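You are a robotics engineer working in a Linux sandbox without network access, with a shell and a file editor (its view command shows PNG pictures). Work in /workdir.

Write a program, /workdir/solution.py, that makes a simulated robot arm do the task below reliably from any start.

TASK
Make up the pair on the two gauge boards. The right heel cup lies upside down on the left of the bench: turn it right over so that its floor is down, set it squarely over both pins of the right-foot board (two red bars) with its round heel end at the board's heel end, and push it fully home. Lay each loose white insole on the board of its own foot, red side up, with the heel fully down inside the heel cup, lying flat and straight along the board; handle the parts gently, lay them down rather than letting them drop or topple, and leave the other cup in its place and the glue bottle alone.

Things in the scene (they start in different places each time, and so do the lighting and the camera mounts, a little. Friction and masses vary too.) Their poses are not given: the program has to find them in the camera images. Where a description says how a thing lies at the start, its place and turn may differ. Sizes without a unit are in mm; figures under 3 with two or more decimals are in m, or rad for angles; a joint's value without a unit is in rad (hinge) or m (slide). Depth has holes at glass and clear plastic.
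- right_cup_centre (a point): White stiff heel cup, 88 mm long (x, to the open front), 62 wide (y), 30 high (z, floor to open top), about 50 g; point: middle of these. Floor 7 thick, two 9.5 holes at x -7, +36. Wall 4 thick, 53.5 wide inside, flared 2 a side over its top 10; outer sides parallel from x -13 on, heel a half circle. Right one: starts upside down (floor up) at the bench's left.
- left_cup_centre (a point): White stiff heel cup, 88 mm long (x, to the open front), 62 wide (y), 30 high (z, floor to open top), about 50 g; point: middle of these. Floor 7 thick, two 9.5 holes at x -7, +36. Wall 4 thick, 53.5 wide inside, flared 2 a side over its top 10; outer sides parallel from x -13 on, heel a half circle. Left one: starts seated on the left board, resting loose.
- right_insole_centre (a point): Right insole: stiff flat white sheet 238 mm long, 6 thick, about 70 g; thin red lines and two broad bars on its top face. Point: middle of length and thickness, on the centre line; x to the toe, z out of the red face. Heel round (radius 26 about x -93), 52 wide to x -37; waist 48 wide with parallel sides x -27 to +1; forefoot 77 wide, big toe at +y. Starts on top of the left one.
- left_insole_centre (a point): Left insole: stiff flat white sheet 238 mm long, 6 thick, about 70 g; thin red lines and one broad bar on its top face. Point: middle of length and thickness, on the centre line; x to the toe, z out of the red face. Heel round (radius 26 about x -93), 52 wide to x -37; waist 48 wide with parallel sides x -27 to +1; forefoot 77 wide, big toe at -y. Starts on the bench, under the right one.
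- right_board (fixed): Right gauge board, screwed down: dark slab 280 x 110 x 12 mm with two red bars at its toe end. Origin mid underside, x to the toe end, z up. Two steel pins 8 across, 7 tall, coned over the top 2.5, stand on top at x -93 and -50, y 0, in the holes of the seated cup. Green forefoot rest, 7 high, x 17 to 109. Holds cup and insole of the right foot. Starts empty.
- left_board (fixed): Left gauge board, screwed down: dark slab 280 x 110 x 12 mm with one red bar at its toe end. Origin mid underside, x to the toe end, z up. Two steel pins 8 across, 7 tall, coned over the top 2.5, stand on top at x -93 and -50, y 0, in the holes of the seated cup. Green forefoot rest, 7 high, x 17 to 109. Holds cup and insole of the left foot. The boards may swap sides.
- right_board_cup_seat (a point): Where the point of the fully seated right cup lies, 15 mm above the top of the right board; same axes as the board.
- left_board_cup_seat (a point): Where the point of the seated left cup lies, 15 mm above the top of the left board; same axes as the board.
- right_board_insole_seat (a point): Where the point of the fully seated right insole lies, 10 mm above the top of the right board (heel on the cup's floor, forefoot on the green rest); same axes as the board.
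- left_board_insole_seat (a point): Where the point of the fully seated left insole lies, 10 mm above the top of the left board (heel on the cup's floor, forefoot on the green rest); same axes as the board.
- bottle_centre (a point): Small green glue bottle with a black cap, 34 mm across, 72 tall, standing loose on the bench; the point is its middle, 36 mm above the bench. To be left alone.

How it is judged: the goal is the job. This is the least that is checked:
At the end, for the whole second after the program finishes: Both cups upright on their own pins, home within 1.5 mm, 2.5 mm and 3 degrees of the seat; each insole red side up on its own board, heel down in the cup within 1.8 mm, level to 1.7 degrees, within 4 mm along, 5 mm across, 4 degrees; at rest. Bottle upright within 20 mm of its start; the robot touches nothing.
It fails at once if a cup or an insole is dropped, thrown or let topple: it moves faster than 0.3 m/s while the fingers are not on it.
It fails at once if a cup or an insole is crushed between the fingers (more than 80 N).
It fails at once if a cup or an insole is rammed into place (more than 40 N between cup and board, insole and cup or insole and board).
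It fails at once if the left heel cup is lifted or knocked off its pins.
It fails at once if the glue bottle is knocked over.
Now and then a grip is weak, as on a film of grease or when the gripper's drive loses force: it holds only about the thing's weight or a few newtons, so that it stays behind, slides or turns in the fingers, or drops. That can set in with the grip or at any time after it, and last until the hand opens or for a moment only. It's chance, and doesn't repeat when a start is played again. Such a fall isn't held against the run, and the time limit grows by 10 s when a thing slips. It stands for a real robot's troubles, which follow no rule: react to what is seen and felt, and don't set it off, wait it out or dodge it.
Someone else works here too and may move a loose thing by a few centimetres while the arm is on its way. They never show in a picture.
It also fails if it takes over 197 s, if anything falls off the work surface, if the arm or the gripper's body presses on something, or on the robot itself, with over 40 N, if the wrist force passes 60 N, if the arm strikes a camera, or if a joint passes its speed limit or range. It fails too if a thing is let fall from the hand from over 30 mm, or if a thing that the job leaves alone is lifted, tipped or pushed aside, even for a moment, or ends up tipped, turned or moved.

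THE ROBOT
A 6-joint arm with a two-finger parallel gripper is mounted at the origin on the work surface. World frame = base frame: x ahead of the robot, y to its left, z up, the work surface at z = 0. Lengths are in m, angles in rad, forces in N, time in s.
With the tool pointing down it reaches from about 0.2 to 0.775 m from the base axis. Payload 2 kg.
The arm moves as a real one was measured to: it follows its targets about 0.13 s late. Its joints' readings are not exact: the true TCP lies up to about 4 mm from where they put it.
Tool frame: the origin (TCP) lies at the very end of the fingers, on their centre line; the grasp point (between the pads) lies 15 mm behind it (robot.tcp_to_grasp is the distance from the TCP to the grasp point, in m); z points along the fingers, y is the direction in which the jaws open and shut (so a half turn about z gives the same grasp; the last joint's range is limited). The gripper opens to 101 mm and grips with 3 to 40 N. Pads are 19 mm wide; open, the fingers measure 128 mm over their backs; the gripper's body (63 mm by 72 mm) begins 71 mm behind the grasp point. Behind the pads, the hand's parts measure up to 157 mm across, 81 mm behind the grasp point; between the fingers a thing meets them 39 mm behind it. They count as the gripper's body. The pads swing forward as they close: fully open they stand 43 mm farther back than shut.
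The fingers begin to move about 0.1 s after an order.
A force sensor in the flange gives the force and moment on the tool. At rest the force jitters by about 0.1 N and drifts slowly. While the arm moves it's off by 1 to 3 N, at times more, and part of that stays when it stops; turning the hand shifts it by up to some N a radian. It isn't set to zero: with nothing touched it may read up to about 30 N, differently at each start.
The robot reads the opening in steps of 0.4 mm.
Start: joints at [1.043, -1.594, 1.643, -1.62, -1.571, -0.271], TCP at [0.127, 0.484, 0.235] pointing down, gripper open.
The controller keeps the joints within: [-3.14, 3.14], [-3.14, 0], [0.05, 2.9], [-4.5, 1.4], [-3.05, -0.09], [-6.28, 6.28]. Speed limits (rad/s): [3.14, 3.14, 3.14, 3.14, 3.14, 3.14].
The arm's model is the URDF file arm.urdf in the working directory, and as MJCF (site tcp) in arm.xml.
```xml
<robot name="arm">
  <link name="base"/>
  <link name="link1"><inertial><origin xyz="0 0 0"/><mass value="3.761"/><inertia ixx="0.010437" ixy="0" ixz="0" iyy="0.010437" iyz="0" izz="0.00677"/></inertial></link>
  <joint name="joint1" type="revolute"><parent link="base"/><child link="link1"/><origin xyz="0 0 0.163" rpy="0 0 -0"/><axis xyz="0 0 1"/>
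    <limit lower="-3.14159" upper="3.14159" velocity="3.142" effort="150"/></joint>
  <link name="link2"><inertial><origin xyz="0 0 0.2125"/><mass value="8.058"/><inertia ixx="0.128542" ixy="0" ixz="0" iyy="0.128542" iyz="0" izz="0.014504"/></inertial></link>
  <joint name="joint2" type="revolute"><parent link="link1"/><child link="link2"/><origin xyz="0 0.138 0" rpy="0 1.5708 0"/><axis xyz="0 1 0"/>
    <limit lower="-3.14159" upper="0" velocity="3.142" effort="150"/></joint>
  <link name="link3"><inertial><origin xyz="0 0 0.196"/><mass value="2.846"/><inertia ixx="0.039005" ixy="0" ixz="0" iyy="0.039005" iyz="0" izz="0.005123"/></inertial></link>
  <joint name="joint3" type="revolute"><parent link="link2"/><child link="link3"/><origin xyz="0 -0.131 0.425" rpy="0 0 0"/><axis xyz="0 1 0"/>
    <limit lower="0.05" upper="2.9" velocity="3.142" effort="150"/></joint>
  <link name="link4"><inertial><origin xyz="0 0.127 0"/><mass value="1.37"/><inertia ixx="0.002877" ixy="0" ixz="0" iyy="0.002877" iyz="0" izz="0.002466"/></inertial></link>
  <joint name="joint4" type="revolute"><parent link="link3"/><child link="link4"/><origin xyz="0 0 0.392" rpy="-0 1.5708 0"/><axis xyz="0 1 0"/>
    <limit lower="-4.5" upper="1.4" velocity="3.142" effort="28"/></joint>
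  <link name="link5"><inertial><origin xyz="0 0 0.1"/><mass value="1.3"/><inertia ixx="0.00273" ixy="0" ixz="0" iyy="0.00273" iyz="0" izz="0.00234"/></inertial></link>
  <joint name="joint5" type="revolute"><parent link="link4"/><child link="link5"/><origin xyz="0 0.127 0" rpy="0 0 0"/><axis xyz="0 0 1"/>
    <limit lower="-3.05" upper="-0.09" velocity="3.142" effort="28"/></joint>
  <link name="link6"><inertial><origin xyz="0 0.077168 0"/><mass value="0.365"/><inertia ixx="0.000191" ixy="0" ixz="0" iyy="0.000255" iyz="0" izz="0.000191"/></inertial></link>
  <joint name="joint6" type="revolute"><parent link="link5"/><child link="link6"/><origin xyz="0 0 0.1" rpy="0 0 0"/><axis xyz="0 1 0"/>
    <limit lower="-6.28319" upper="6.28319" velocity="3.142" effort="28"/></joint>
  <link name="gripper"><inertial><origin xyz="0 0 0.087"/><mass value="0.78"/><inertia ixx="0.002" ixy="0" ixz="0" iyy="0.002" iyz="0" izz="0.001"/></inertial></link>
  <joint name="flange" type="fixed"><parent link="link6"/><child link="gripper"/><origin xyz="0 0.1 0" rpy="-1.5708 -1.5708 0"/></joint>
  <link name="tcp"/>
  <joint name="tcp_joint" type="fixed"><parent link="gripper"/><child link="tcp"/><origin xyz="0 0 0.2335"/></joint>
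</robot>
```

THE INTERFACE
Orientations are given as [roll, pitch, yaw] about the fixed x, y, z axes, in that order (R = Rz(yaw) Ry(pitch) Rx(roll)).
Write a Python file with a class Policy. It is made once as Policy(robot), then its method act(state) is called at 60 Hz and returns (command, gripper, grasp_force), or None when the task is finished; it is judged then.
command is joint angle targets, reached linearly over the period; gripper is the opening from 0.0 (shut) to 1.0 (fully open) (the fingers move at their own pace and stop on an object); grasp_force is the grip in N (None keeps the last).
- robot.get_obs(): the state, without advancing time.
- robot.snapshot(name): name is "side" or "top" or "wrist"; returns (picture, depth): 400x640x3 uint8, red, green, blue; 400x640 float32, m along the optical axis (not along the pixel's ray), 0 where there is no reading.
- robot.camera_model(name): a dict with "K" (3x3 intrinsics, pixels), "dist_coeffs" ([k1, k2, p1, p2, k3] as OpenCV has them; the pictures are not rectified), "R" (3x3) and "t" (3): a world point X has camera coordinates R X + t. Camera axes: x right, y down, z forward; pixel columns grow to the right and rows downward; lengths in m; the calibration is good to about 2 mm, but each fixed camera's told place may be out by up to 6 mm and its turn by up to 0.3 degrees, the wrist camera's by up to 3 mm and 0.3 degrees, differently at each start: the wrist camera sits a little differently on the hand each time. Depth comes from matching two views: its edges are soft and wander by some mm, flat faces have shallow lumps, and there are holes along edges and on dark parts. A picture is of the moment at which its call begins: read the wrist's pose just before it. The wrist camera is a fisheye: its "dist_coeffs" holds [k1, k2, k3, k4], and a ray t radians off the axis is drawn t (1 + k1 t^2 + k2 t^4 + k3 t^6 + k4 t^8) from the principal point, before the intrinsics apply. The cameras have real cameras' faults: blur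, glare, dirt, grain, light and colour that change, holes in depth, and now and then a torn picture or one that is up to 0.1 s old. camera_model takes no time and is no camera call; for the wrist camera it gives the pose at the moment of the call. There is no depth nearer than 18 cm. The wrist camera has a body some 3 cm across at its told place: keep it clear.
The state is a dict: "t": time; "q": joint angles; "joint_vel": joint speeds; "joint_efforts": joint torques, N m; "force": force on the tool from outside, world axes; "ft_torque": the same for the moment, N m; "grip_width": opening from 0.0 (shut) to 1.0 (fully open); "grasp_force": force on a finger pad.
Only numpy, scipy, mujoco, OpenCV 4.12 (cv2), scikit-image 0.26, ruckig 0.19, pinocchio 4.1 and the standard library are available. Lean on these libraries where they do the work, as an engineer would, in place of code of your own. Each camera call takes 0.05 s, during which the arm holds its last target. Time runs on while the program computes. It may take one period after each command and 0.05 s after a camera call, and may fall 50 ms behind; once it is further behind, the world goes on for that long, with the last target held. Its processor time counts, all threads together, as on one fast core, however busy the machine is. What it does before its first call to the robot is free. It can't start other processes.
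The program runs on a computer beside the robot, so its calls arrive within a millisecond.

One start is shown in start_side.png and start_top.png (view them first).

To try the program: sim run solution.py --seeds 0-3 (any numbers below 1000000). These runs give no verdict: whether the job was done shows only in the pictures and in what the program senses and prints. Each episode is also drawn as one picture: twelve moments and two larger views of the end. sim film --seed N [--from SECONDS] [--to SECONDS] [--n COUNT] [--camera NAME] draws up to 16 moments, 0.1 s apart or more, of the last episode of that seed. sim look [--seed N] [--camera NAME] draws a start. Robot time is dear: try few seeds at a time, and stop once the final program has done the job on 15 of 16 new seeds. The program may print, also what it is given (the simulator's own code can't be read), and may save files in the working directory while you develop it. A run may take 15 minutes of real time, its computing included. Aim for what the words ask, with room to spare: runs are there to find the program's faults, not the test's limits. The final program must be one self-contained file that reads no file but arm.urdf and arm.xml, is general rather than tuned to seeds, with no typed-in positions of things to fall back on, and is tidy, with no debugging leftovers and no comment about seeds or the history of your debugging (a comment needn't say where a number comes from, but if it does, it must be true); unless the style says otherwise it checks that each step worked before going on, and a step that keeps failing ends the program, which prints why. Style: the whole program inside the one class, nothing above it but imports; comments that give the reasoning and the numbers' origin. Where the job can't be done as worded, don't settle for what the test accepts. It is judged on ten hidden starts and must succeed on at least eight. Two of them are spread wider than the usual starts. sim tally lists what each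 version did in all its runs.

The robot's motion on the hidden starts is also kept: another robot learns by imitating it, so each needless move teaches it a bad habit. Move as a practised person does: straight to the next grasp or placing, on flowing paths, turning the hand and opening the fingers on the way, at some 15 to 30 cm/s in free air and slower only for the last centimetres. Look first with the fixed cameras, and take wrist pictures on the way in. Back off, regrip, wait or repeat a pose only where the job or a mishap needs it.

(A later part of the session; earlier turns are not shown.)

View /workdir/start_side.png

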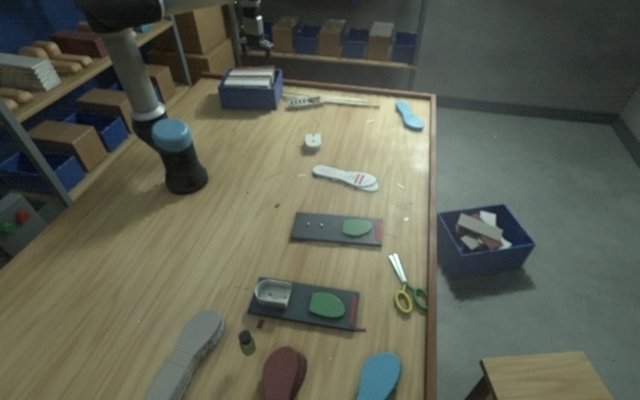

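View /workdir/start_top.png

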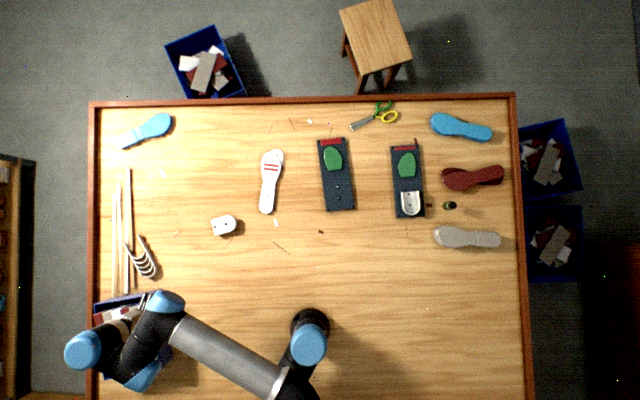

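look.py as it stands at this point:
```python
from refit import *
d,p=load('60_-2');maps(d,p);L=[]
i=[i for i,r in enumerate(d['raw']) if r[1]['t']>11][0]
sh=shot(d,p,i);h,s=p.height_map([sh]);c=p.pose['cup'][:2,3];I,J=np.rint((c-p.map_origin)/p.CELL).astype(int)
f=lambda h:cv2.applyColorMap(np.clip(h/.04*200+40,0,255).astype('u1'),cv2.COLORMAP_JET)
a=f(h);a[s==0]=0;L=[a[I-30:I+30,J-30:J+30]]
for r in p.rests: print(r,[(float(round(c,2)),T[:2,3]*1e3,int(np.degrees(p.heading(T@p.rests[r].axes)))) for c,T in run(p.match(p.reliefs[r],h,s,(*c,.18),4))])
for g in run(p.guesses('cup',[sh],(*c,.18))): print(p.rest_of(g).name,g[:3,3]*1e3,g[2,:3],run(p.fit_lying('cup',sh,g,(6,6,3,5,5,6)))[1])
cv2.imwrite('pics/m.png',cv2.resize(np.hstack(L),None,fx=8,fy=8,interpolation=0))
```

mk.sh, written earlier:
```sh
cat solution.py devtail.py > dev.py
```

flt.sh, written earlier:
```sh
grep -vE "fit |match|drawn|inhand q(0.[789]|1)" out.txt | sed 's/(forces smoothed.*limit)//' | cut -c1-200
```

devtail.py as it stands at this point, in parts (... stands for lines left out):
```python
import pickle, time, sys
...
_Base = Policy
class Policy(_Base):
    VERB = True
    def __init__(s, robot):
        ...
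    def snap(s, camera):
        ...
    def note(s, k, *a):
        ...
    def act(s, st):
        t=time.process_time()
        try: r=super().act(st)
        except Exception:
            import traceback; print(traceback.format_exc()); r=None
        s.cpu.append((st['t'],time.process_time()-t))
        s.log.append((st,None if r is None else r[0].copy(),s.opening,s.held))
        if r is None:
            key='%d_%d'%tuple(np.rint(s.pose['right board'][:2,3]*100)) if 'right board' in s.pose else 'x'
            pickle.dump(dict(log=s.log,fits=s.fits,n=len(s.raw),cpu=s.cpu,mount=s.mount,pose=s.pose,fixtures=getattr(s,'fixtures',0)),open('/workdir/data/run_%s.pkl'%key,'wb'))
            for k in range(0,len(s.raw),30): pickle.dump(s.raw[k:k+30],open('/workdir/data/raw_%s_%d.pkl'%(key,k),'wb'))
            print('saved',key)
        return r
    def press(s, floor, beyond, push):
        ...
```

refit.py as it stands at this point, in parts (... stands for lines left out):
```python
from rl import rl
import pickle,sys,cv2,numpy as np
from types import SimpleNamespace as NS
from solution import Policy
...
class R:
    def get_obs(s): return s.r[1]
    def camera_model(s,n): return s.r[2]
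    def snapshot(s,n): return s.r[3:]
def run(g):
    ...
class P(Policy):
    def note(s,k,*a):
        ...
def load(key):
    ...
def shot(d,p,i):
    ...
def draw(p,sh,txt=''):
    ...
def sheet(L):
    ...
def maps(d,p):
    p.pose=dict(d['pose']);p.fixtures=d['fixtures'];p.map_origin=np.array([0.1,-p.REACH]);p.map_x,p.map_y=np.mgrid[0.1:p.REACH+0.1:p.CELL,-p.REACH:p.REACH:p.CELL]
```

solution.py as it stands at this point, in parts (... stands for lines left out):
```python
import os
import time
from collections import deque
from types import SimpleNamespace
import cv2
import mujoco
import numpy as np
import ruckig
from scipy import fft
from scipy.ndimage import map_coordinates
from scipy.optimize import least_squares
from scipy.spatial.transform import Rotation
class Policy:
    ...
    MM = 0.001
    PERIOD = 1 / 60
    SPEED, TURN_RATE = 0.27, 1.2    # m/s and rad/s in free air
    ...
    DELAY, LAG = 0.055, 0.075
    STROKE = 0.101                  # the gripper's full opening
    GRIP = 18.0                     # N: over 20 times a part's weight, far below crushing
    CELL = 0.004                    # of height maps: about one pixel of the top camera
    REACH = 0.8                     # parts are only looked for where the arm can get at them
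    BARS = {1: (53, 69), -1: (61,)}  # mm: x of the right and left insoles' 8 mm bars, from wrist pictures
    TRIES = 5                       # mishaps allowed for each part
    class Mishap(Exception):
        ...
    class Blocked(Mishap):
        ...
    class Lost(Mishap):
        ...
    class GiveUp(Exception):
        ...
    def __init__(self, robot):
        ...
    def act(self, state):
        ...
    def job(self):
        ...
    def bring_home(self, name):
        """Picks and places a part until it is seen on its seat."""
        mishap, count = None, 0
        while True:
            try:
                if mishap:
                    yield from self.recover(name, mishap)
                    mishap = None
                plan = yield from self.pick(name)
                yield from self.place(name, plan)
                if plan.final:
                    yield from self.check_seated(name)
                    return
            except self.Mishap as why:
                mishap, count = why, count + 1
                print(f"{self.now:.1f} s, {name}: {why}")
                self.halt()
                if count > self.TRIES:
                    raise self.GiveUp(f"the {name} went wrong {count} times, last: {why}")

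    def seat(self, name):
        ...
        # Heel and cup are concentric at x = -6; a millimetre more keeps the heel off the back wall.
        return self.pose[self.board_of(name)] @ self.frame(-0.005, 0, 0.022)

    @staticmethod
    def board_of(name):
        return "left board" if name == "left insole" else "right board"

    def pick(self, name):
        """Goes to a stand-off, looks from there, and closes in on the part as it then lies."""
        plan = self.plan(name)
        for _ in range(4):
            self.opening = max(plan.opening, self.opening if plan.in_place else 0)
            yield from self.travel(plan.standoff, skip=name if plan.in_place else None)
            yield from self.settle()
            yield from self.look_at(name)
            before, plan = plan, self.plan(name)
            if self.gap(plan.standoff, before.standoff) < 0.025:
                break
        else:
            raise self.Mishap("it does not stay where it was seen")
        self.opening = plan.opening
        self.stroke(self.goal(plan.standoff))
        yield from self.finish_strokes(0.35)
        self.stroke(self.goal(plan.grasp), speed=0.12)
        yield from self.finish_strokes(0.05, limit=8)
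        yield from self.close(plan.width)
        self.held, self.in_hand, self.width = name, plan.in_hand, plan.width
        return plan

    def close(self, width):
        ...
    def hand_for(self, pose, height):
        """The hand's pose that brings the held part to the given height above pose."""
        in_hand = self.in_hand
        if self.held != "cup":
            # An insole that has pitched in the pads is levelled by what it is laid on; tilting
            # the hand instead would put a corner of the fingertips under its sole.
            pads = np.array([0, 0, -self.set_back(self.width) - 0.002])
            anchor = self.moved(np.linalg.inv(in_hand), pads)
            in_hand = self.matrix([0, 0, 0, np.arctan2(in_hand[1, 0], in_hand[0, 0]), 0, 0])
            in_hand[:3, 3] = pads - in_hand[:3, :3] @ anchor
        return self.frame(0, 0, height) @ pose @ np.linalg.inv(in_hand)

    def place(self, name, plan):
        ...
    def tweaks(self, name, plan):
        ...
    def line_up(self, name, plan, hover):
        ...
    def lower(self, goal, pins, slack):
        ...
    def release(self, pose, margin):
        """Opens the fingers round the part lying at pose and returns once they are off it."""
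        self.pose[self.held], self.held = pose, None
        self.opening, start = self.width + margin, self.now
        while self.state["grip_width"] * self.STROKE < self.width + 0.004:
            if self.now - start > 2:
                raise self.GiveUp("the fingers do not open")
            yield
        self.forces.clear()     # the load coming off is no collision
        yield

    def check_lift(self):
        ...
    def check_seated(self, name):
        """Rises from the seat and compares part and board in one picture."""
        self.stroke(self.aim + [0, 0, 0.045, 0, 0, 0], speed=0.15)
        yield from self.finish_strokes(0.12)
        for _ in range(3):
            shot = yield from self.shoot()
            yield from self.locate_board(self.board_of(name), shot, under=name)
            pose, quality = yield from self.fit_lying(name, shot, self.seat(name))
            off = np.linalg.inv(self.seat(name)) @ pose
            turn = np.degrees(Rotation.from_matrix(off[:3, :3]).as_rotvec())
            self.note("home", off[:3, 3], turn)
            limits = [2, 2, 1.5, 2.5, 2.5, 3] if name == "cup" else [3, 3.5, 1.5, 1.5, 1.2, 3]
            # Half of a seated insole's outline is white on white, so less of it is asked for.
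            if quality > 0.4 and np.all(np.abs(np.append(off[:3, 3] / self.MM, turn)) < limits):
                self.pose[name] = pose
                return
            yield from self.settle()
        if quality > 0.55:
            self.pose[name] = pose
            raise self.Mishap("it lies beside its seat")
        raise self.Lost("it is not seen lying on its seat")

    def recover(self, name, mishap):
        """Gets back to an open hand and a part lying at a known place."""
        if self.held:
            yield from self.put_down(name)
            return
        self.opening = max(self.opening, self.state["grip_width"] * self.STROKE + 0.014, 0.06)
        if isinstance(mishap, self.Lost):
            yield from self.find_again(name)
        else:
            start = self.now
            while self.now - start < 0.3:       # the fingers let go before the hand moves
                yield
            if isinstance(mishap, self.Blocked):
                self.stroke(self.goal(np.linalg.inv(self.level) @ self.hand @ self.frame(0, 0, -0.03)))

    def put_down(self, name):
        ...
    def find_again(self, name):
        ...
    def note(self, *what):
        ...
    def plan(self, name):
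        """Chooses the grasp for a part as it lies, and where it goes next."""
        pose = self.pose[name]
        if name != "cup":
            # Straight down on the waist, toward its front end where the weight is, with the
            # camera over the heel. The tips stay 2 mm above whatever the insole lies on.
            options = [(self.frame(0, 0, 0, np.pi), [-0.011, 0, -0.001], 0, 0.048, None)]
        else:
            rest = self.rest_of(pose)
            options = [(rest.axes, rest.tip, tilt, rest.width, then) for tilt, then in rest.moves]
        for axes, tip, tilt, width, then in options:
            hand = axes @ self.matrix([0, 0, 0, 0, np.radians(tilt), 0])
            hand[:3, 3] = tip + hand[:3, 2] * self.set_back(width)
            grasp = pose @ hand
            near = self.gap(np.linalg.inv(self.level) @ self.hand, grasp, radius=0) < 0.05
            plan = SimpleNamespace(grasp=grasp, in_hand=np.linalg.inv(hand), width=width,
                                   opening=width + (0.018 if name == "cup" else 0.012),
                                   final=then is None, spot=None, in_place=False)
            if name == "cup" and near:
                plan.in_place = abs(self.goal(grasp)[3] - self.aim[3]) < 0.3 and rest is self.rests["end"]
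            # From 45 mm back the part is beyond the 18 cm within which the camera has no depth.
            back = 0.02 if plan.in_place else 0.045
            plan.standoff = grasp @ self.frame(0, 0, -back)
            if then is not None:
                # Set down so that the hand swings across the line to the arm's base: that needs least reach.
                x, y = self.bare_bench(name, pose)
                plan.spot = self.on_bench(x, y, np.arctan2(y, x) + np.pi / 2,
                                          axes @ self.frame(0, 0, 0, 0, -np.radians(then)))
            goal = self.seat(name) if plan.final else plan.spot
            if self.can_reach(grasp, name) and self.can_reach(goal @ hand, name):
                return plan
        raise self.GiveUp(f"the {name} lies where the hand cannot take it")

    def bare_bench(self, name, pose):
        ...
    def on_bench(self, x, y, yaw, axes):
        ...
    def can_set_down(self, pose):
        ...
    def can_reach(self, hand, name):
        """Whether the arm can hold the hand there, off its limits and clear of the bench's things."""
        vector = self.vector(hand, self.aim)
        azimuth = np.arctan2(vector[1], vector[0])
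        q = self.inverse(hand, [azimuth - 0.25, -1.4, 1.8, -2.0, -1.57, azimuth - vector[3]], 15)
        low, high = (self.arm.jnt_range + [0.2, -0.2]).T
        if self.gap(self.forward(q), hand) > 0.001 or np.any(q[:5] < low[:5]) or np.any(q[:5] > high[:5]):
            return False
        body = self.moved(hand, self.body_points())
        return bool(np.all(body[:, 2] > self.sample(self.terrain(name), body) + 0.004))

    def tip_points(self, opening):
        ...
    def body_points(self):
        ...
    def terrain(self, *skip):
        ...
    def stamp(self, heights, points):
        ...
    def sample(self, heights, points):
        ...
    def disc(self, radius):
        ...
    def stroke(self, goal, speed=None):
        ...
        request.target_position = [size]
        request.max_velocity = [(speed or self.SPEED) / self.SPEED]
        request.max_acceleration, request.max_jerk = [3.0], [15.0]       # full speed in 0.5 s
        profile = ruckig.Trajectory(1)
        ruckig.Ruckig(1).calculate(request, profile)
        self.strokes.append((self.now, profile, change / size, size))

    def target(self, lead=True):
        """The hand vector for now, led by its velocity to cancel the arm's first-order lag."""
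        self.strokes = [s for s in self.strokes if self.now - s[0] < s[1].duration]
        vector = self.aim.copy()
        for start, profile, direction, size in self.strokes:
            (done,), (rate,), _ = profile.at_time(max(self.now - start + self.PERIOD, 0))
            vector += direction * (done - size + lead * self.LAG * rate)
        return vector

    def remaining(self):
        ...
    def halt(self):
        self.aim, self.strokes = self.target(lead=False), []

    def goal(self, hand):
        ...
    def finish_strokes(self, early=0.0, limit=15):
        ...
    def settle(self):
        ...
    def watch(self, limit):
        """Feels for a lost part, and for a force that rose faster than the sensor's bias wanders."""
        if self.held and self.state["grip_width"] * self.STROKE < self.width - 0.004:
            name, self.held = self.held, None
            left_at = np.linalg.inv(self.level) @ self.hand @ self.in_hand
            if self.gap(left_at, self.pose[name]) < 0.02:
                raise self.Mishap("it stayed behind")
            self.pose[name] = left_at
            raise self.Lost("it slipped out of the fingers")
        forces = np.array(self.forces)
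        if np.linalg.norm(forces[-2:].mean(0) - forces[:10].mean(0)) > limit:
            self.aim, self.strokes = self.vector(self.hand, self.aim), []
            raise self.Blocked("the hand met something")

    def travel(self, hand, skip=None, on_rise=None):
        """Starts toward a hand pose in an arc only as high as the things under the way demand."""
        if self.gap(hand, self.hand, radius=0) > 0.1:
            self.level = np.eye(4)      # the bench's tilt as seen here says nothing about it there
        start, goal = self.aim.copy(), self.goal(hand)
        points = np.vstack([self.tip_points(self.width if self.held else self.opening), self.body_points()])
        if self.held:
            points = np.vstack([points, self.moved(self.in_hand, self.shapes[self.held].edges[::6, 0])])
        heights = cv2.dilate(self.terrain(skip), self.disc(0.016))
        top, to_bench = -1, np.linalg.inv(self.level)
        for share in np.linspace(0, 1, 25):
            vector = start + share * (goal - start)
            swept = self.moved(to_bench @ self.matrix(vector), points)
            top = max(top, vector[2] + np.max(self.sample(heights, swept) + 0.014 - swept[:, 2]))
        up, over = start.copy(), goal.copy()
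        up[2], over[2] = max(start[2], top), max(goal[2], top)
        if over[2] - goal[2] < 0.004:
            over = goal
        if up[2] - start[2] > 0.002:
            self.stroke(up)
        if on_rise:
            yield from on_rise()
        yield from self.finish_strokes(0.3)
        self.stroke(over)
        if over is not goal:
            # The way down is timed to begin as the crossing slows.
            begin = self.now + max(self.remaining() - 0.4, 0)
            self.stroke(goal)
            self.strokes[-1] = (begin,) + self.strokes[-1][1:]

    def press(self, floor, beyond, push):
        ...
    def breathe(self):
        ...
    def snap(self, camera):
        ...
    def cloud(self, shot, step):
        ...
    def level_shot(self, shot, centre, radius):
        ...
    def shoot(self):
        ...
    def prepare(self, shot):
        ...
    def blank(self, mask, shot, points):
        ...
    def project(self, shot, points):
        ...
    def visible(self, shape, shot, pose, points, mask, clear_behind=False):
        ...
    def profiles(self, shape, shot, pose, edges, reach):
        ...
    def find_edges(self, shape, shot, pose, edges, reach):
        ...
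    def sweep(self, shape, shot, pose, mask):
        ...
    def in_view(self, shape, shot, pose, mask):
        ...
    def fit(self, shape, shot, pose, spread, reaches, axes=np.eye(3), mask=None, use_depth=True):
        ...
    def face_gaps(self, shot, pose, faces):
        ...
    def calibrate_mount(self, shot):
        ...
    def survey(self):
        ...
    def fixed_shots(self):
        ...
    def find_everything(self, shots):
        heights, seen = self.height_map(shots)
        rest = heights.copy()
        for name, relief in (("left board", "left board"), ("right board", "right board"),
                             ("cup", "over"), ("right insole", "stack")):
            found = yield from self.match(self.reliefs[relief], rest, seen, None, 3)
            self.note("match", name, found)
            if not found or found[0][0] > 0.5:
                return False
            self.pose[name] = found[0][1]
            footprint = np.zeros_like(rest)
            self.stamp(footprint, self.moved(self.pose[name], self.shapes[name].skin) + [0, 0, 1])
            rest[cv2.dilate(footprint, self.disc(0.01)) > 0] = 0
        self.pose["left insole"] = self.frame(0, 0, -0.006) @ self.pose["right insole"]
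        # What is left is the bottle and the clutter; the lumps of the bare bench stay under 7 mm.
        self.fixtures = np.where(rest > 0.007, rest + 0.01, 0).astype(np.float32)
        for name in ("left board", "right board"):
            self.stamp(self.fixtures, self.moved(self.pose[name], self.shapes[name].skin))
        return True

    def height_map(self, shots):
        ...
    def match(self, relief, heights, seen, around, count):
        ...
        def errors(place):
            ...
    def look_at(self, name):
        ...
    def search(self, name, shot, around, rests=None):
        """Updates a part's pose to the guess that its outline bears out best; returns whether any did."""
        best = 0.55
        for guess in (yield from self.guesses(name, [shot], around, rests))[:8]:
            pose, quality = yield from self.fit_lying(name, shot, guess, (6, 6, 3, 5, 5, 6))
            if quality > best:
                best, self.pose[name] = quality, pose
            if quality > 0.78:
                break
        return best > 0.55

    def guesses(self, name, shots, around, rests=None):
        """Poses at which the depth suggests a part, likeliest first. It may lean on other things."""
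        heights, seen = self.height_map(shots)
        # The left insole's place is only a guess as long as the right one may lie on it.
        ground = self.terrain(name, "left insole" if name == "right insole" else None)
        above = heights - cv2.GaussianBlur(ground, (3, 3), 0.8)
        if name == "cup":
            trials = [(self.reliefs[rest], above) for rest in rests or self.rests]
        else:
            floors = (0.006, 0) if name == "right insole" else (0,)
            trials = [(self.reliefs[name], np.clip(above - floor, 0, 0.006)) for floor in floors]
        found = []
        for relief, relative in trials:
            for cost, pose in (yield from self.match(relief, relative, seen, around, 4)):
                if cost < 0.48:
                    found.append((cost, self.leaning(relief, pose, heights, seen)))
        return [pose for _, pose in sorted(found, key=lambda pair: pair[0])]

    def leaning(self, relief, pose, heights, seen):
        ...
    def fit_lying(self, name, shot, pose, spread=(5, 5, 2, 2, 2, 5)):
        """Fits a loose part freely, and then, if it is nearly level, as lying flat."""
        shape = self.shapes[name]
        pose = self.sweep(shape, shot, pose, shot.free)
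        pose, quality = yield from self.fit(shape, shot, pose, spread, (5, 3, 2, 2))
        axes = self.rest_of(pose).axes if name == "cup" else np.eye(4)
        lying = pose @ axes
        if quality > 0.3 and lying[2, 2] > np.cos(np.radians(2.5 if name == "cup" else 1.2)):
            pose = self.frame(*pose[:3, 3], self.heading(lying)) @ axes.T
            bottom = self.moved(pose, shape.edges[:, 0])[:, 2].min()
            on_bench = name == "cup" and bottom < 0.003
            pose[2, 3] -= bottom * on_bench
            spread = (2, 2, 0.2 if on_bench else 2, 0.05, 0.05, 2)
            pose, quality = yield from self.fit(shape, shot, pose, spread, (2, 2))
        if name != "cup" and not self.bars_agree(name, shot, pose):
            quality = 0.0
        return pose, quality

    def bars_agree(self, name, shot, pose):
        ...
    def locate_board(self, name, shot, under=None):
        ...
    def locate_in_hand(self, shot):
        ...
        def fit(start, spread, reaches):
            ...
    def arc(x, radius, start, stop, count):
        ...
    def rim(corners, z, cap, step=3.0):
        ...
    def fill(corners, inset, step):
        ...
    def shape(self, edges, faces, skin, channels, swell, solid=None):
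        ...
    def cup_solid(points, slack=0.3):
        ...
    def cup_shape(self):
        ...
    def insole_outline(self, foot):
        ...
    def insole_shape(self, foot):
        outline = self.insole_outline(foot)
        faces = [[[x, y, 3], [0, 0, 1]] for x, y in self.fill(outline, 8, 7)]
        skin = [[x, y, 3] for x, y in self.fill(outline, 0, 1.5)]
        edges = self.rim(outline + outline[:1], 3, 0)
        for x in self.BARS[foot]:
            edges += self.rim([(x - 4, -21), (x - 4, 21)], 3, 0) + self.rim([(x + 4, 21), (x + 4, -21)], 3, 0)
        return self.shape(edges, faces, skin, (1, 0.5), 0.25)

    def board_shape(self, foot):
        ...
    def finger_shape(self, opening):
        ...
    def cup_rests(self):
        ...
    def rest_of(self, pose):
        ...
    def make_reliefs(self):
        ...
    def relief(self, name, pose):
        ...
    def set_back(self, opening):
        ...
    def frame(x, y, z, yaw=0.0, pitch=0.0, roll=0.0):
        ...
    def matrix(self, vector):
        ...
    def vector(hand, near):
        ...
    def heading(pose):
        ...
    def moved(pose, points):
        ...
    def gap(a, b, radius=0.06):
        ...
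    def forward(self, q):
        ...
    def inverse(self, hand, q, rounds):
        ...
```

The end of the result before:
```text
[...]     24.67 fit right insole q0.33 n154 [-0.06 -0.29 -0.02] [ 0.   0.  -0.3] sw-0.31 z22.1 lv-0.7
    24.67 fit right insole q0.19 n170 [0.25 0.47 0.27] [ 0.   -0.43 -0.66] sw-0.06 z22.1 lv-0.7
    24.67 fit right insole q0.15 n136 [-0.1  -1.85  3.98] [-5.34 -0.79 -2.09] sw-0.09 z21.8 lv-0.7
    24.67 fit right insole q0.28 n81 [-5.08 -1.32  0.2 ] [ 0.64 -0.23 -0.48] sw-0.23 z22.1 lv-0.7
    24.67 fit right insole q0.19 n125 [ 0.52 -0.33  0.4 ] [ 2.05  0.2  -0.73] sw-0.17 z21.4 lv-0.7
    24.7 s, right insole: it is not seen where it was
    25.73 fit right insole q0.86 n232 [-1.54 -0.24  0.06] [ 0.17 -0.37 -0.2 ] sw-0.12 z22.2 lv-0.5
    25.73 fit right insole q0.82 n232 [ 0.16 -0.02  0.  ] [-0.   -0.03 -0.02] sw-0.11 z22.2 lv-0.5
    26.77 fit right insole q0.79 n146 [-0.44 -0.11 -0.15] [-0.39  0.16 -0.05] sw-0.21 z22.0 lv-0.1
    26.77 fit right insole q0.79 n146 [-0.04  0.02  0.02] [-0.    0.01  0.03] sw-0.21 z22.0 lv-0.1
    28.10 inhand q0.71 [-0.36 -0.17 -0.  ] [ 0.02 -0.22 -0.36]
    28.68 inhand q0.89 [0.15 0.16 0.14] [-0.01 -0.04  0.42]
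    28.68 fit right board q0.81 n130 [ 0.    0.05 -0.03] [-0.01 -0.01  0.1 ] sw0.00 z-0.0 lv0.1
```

```bash
cd /workdir; python - <<'E'
exec(open('ed.py').read())
between('''            # An insole that has pitched''','''            in_hand[:3, 3] = pads''','''            # The hand levels an insole that has pitched in the pads, but only by 15 degrees: more
            # would put a corner of the fingertips under its sole. What it is laid on does the rest.
            pads = np.array([0, 0, -self.set_back(self.width) - 0.002])
            anchor = self.moved(np.linalg.inv(in_hand), pads)
            yaw, pitch, roll = self.vector(in_hand, np.zeros(6))[3:]
            in_hand = self.matrix([0, 0, 0, yaw, np.clip(pitch, -0.26, 0.26), roll])
''')
rep("self.aim, self.strokes = self.target(lead=False), []","self.aim, self.strokes = self.target(), []")
rep("def target(self, lead=True):","def target(self):")
rep("lead * self.LAG","self.LAG")
rep('''                plan = yield from self.pick(name)
                yield from self.place(name, plan)
''','''                plan = yield from self.approach(name)
                if self.is_home(name, self.pose[name]):     # it fell into place
                    return
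                yield from self.grasp(name, plan)
                yield from self.place(name, plan)
''')
rep('''    def pick(self, name):
        """Goes to a stand-off, looks from there, and closes in on the part as it then lies."""''','''    def approach(self, name):
        """Goes to a stand-off, looks from there, and returns the plan for the part as it then lies."""''')
rep('''            if self.gap(plan.standoff, before.standoff) < 0.025:
                break
        else:
            raise self.Mishap("it does not stay where it was seen")
        self.opening = plan.opening
''','''            if self.gap(plan.standoff, before.standoff) < 0.04:
                return plan
        raise self.Mishap("it does not stay where it was seen")

    def grasp(self, name, plan):
        """Curves in from the stand-off, the correction well ahead of the descent, and takes hold."""
        self.opening = plan.opening
''')
rep('''plan.in_hand, plan.width
        return plan
''','''plan.in_hand, plan.width
''')
between("            off = np.linalg.inv(self.seat(name)) @ pose","                self.pose[name] = pose\n                return",'''            # Half of a seated insole's outline is white on white, so less of it is asked for.
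            if quality > 0.4 and self.is_home(name, pose):
''')
rep('''    def recover(self''','''    def is_home(self, name, pose):
        """Whether pose is within the task's limits of the seat, less a margin for measuring."""
        off = np.linalg.inv(self.seat(name)) @ pose
        off = np.append(off[:3, 3] / self.MM, np.degrees(Rotation.from_matrix(off[:3, :3]).as_rotvec()))
        if abs(off[0]) < 30: self.note("home", off[:3] / 1000, off[3:])
        # The cup can only be down if the pins are in its holes, so its height tells most.
        limits = [2.5, 2.5, 1.5, 2.5, 2.5, 3] if name == "cup" else [2.5, 3.5, 1.5, 1.5, 1.3, 3]
        return bool(np.all(np.abs(off) < limits))

    def recover(self''')
rep('''        body = self.moved(hand, self.body_points())
        return''','''        wrist = [self.arm_data.body(link).xpos - [0, 0, 0.06] for link in ("link4", "link5")]    # undersides
        body = np.vstack([self.moved(hand, self.body_points()), wrist])
        return''')
rep("faces, skin, (1, 0.5), 0.25)","faces, skin, (1, 0.5), 0.2)")
save()
E
sh mk.sh; cat > droptail.py <<'E'
_Dev=Policy
class Policy(_Dev):
    VERB=True
    def act(s,st):
        if not hasattr(s,'ng'): s.ng=0;s.h0=None;s.td=None
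        r=super().act(st)
        if s.held and not s.h0:
            s.ng+=1; rng=np.random.default_rng(int(abs(s.pose['right board'][1,3])*300)+SALT) if s.ng==1 else s.rng; s.rng=rng
            if s.ng==1: s.which=rng.choice(WHICH)
            if s.ng==s.which: s.td=st['t']+rng.uniform(*{1:(.6,2.),2:(.8,2.8),3:(.7,2.),4:(.7,2.)}[s.ng]); print('DROP',s.held,s.ng,'at %.1f'%s.td)
        s.h0=s.held
        if r is not None and s.td and s.td<st['t']<s.td+.1 and s.held: r=(r[0],(s.width+.006)/.101,r[2])
        return r
E
rm data/run_* data/raw_*; (cat dev.py; echo "WHICH=[1,2,2,2];SALT=0"; cat droptail.py) > p2.py; sim run p2.py --seeds 30-37 > out.txt; sh flt.sh | grep -vE "pressed|PRESS|home \["
```

```text
seed 30: ran (36.44 s, 0.29 s of it while the program computed)
  peaks : {'wrist_N': 9.52, 'joint_speed': 0.47}
  printed:
    DROP cup 2 at 11.8
    10.88 inhand q0.69 [-0.43 -0.02  0.22] [-0.02  0.29 -0.25]
    12.1 s, cup: it slipped out of the fingers
    Done: the cup and both insoles were seen on their seats.
    saved 49_-15
seed 31: stopped at 27.87 s: the force at the wrist passed 60 N (27.87 s, 0.91 s of it while the program computed)
  peaks : {'wrist_N': 65.46, 'joint_speed': 0.89}; upsets: ['right_cup was moved 18 mm at 1.3 s']
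  printed:
    DROP cup 2 at 12.2
    12.5 s, cup: it slipped out of the fingers
    17.1 s, cup: it is not seen where it was
    23.8 s, cup: it is not seen where it was
    27.9 s, cup: the hand met something
seed 32: ran (38.77 s, 0.35 s of it while the program computed)
  peaks : {'wrist_N': 7.43, 'joint_speed': 0.5}
  printed:
    DROP cup 1 at 5.3
    5.6 s, cup: it slipped out of the fingers
    16.72 inhand q0.63 [-0.6  -0.12  0.2 ] [ 0.17  0.12 -0.32]
    Done: the cup and both insoles were seen on their seats.
    saved 53_-12
seed 33: ran (30.22 s, 2.33 s of it while the program computed)
  peaks : {'wrist_N': 18.84, 'joint_speed': 0.71}; upsets: ['right_cup was moved 18 mm at 1.6 s']
  printed:
    4.39 inhand q0.60 [-0.16 -0.23 -0.54] [ 0.08  0.88 -0.02]
    DROP cup 2 at 12.2
    12.5 s, cup: it slipped out of the fingers
    17.1 s, cup: it is not seen where it was
    22.5 s, cup: it is not seen where it was
    25.8 s, cup: it is not seen where it was
    28.5 s, cup: the hand met something
    28.8 s, cup: the hand met something
    Stopped: the cup went wrong 6 times, last: the hand met something
    saved 53_-15
seed 34: ran (6.97 s, 0.28 s of it while the program computed)
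  peaks : {'wrist_N': 17.96, 'joint_speed': 0.61}
  printed:
    DROP cup 1 at 5.4
    5.7 s, cup: the hand met something
    5.7 s, cup: the hand met something
    5.7 s, cup: the hand met something
    5.7 s, cup: the hand met something
    5.7 s, cup: the hand met something
    5.7 s, cup: the hand met something
    Stopped: the cup went wrong 6 times, last: the hand met something
    saved 47_-38
seed 35: stopped at 18.91 s: the force at the wrist passed 60 N (18.91 s, 0.43 s of it while the program computed)
  peaks : {'wrist_N': 62.48, 'joint_speed': 0.52}; upsets: ['right_cup was moved 22 mm at 1.0 s']
  printed:
    DROP cup 2 at 12.8
    10.93 inhand q0.69 [-3.08 -0.01  2.6 ] [-0.15 -0.7   0.09]
    13.1 s, cup: it slipped out of the fingers
    18.9 s, cup: the hand met something
seed 36: ran (36.53 s, 0.34 s of it while the program computed)
  peaks : {'wrist_N': 7.04, 'joint_speed': 0.44}
  printed:
    DROP cup 2 at 11.7
    11.08 inhand q0.65 [-0.81 -0.12  0.26] [-0.02  0.39 -0.24]
    12.0 s, cup: it slipped out of the fingers
    Done: the cup and both insoles were seen on their seats.
    saved 55_-22
seed 37: ran (37.08 s, 0.12 s of it while the program computed)
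  peaks : {'wrist_N': 6.56, 'joint_speed': 0.49}
  printed:
    DROP cup 2 at 12.1
    12.4 s, cup: it slipped out of the fingers
    Done: the cup and both insoles were seen on their seats.
    saved 50_-18
8 run
```

```bash
cd /workdir; sim film --seed 31 --from 12 --to 27.8 --n 16 --camera wrist; sim film --seed 33 --from 12 --to 28.5 --n 16 --camera wrist; sim film --seed 35 --from 12.8 --to 18.9 --n 8 --camera wrist; ls -t pics | head -3; python - <<'E'
import cv2,glob,os,numpy as np
f=sorted(glob.glob('pics/part_*'),key=os.path.getmtime)[-3:]
cv2.imwrite('pics/m.png',np.vstack([cv2.imread(x) for x in f]))
E
for s in 31 35; do grep -A200 "^seed $s: " out.txt | awk 'NR>1&&/^seed/{exit}1' | grep -E "^    (1[2-9]|2[0-9])\." | grep -vE "q0.[0-3]"| cut -c1-130; echo; done
```

View /workdir/pics/m.png

```text
picture: /workdir/pics/part_3_31.png
picture: /workdir/pics/part_4_33.png
picture: /workdir/pics/part_5_35.png
part_5_35.png
part_4_33.png
part_3_31.png
    12.5 s, cup: it slipped out of the fingers
    13.82 fit cup q0.72 n120 [0.57 1.53 0.78] [-0.58 -0.18 -1.05] sw0.06 z-1.6 lv-0.0
    16.98 fit cup q0.54 n127 [-0.62  0.55 -0.57] [-0.5  -0.37  0.53] sw-0.54 z-2.2 lv0.5
    17.09 fit cup q0.52 n127 [-0.51  0.57 -0.49] [-0.33 -0.58  0.46] sw-0.55 z-2.1 lv0.6
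    17.09 fit cup q0.48 n122 [-1.09  0.5  -1.93] [-5.59  3.62 -0.31] sw-0.07 z-0.1 lv0.6
    17.1 s, cup: it is not seen where it was
    18.16 fit cup q0.47 n131 [-0.53  1.02 -0.12] [-0.03 -0.34 -0.66] sw0.22 z-2.5 lv-0.1
    18.28 fit cup q0.52 n156 [ 0.13  1.28 -0.1 ] [ 0.19  0.01 -1.37] sw0.17 z-2.6 lv-0.1
    18.28 fit cup q0.42 n133 [-2.55  0.45 -1.59] [-2.17 -0.05 -3.93] sw-0.05 z-2.9 lv-0.1
    19.32 fit cup q0.56 n139 [ 0.3  -1.11  0.84] [ 0.63 -1.02 -0.2 ] sw-0.04 z-1.6 lv-0.0
    19.32 fit cup q0.41 n134 [ 0.78 -1.91  0.06] [-1.37  0.86 -0.8 ] sw0.09 z0.5 lv-0.0
    19.32 fit cup q0.50 n137 [-0.62  0.3   0.58] [-1.31  0.45 -3.69] sw-0.02 z-16.5 lv-0.0
    20.52 fit cup q0.52 n127 [ 0.07  0.   -0.59] [-1.59 -0.18 -0.24] sw-0.85 z-2.2 lv0.6
    20.52 fit cup q0.56 n147 [-0.22 -1.25  0.85] [-3.43  0.31 -2.19] sw-0.24 z-0.3 lv0.6
    23.78 fit cup q0.40 n121 [-1.11  2.36 -2.81] [ 3.85 -2.85 -3.27] sw0.00 z-3.6 lv-1.3
    23.8 s, cup: it is not seen where it was
    25.19 fit cup q0.64 n135 [0.77 1.07 0.04] [ 0.94 -1.51 -1.23] sw0.11 z-2.8 lv-0.1
    25.19 fit cup q0.44 n160 [-0.85  2.23 -1.78] [ 3.44 -1.39 -5.98] sw-0.12 z-2.4 lv-0.1
    27.9 s, cup: the hand met something

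    13.1 s, cup: it slipped out of the fingers
    14.65 fit cup q0.52 n134 [ 0.22  1.77 -0.73] [ 0.67 -2.13 -5.16] sw0.16 z8.6 lv-1.6
    14.65 fit cup q0.40 n138 [ 0.31  0.64 -1.15] [ 0.71 -0.43  3.04] sw0.03 z8.5 lv-1.6
    14.65 fit cup q0.47 n134 [-1.04  0.08 -0.49] [1.15 0.81 1.94] sw-0.06 z9.0 lv-1.6
    14.65 fit cup q0.41 n135 [-3.16 -0.98  0.01] [-0.87  1.54  6.77] sw-0.04 z9.6 lv-1.6
    14.77 fit cup q0.55 n134 [-0.7   1.54 -0.67] [ 1.04 -1.68 -5.04] sw0.18 z8.7 lv-1.6
    14.77 fit cup q0.40 n136 [-4.19 -0.81  0.31] [-0.47  1.15  3.83] sw0.16 z10.0 lv-1.6
    14.77 fit cup q0.40 n135 [-0.76  2.64 -2.35] [ 1.36 -0.62  0.43] sw-0.09 z7.3 lv-1.6
    18.18 fit cup q0.54 n112 [-0.11  1.66 -0.04] [0.74 1.07 1.41] sw0.22 z8.7 lv-1.1
    18.18 fit cup q0.62 n105 [-0.43  1.23 -2.61] [11.52 -2.78 -3.13] sw-0.34 z10.0 lv-1.1
    18.18 home [-12.1    6.   -16.99] [170.39  -2.73   1.88]
    18.9 s, cup: the hand met something
```

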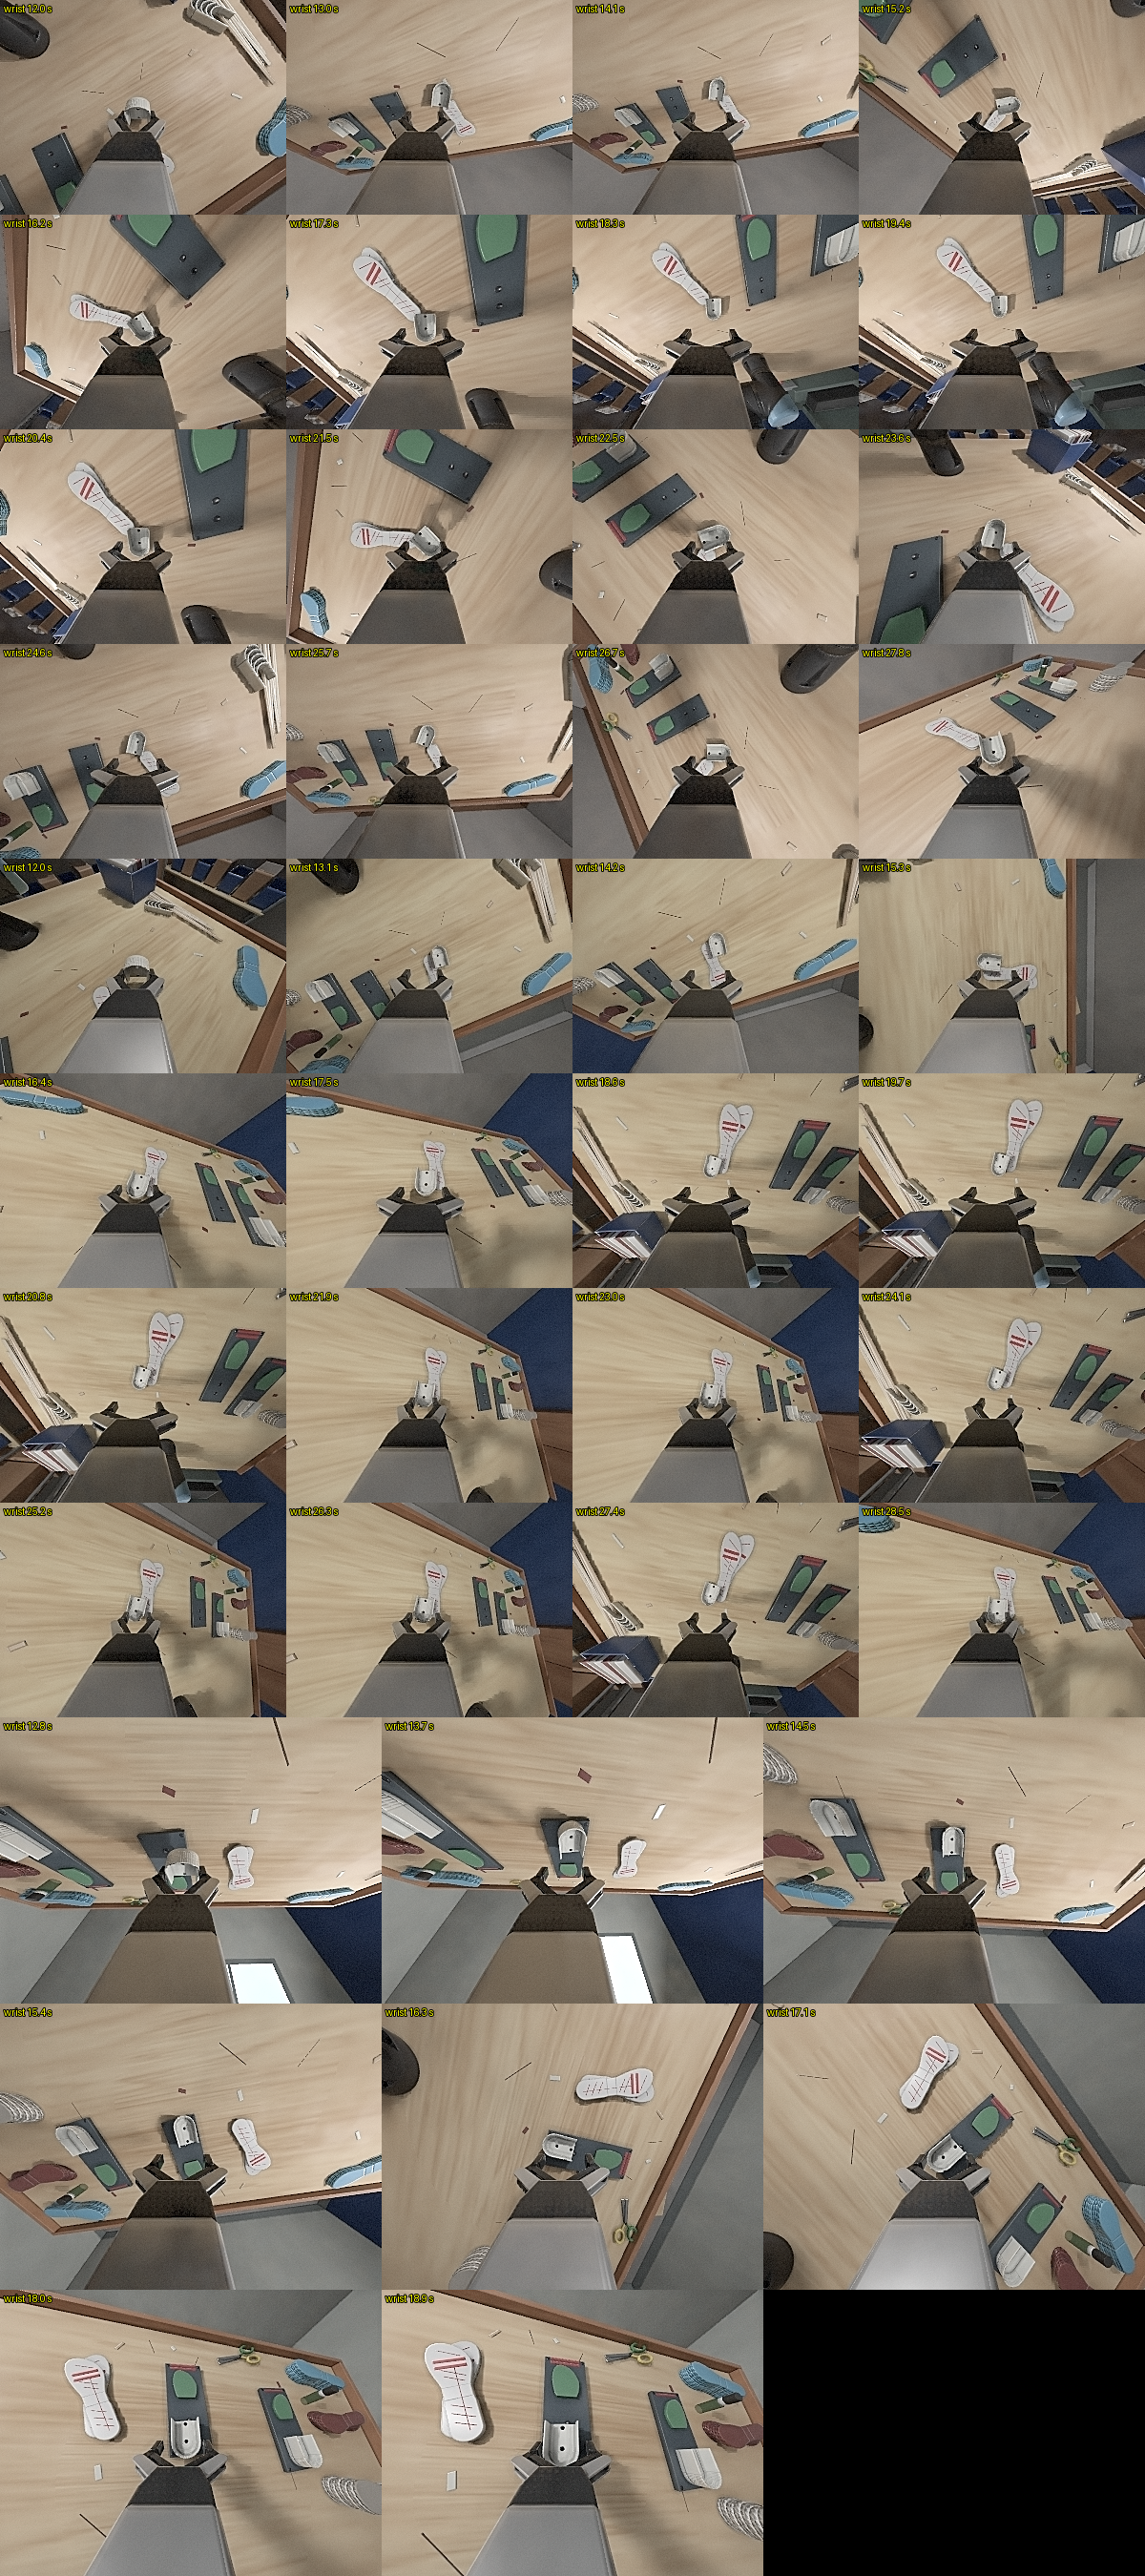

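```bash
cd /workdir; python - <<'E'
exec(open('ed.py').read())
rep('''            self.aim, self.strokes = self.vector(self.hand, self.aim), []
''','''            self.aim, self.strokes = self.vector(self.hand, self.aim), []
            self.zero_force()
''')
rep('''        self.forces.clear()     # the load coming off is no collision
        yield
''','''        self.zero_force()       # the load coming off is no collision
''')
rep('''    def travel(self''','''    def zero_force(self):
        self.forces.extend([self.forces[-1]] * self.forces.maxlen)

    def travel(self''')
rep('''                if cost < 0.48:
                    found.append((cost, self.leaning(relief, pose, heights, seen)))
''','''                if cost > 0.48:
                    continue
                found.append((cost, self.leaning(relief, pose, heights, seen)))
                if relief is self.reliefs["over"] and not rests:    # propped up, an upright cup looks so too
                    upright = pose @ self.frame(0, 0, 0, roll=np.pi)
                    found.append((cost, self.leaning(self.reliefs["upright"], upright, heights, seen)))
''')
rep('''        return [pose for _, pose in sorted(found, key=lambda pair: pair[0])]
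''','''        return [pose for _, pose in sorted(found, key=lambda pair: pair[0]) if self.is_supported(name, pose, 0.008)]

    def is_supported(self, name, pose, slack):
        """Whether a pose keeps the part out of the bench, the boards and the left cup."""
        points = self.moved(pose, self.shapes[name].edges[:, 0])
        return np.mean(points[:, 2] < self.sample(self.boards, points) - slack) < 0.05
''')
rep('''        if name != "cup" and not self.bars_agree(name, shot, pose):
''','''        if not self.is_supported(name, pose, 0.004) or (name != "cup" and not self.bars_agree(name, shot, pose)):
''')
rep('''        self.fixtures = np.where(rest > 0.007, rest + 0.01, 0).astype(np.float32)
        for name in ("left board", "right board"):
            self.stamp(self.fixtures, self.moved(self.pose[name], self.shapes[name].skin))
''','''        self.fixtures = np.where(rest > 0.007, rest + 0.01, 0).astype(np.float32)
        for name in ("left board", "right board"):
            self.stamp(self.fixtures, self.moved(self.pose[name], self.shapes[name].skin))
        # Worn down by the error of this first look, so that all of it is surely solid.
        self.boards = cv2.erode(np.where(rest > 0.007, 0, self.fixtures).astype(np.float32), self.disc(0.008))
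''')
rep('''            grasp = pose @ hand
''','''            grasp = pose @ hand
            if name == "cup":       # fallen beside something, it is taken higher up its walls
                tips = self.moved(grasp, np.vstack([self.tip_points(width - 0.024), self.tip_points(width + 0.018)]))
                buried = self.sample(cv2.dilate(self.terrain(name), self.disc(0.008)), tips) + 0.002 - tips[:, 2]
                grasp = self.frame(0, 0, np.clip(buried.max(), 0, 0.012)) @ grasp
                hand = np.linalg.inv(pose) @ grasp
''')
rep("(yield from self.guesses(name, [shot], around, rests))[:8]","(yield from self.guesses(name, [shot], around, rests))[:12]")
rep("self.fit_lying(name, shot, guess, (6, 6, 3, 5, 5, 6))","self.fit_lying(name, shot, guess, (6, 6, 4, 6, 6, 8))")
save()
E
sed -i "s/fixtures=getattr(s,'fixtures',0)/fixtures=getattr(s,'fixtures',0),boards=getattr(s,'boards',0)/" devtail.py
sed -i "s/p.fixtures=d\['fixtures'\];/p.fixtures=d['fixtures'];p.boards=d.get('boards',0*p.fixtures);/" refit.py
cat > look.py <<'E'
from refit import *
d,p=load(sys.argv[1]);maps(d,p);nm=sys.argv[2];L=[]
for t in map(float,sys.argv[3:]):
    i=[i for i,r in enumerate(d['raw']) if r[1]['t']>t and r[0]=='wrist'][0]
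    sh=shot(d,p,i);c=sh.hand[:2,3];print('t',d['raw'][i][1]['t'])
    for k,g in enumerate(run(p.guesses(nm,[sh],(*c,.18)))[:12]):
        T,q=run(p.fit_lying(nm,sh,g,(6,6,4,6,6,8)));print(p.rest_of(g).name if nm=='cup' else '',g[:3,3]*1e3,g[2,:3],'->',T[:3,3]*1e3,T[2,:3],round(q,2))
        if k<4: L.append(draw(p,sh))
sheet(L)
E
python look.py 53_-15 cup 13 17.5
```

View /workdir/pics/m.png

```text
t 13.8083
upright [469.9  219.15  21.43] [-0.04 -0.21  0.98] -> [475.   216.42  21.73] [-0.03 -0.24  0.97] 0.44
upright [475.56 220.95  20.88] [0.05 0.2  0.98] -> [475.48 216.92  21.54] [0.07 0.22 0.97] 0.3
upright [469.78 216.12  22.07] [ 0.07 -0.23  0.97] -> [474.72 212.41  22.87] [ 0.06 -0.24  0.97] 0.83
upright [472.96 212.09  23.2 ] [-0.12  0.23  0.97] -> [476.05 214.96  22.1 ] [-0.12  0.22  0.97] 0.39
t 18.5333
upright [463.69 221.33  21.47] [ 0.01 -0.25  0.97] -> [471.69 213.91  22.92] [ 0.04 -0.25  0.97] 0.85
upright [468.43 214.52  23.01] [-0.12  0.24  0.96] -> [475.36 206.32  24.61] [-0.18  0.23  0.96] 0.41
upright [470.77 221.68  20.66] [0.01 0.23 0.97] -> [477.34 212.77  22.78] [-0.05  0.25  0.97] 0.32
upright [461.36 219.65  22.18] [ 0.12 -0.23  0.97] -> [469.72 210.8   23.47] [ 0.12 -0.19  0.97] 0.58
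```

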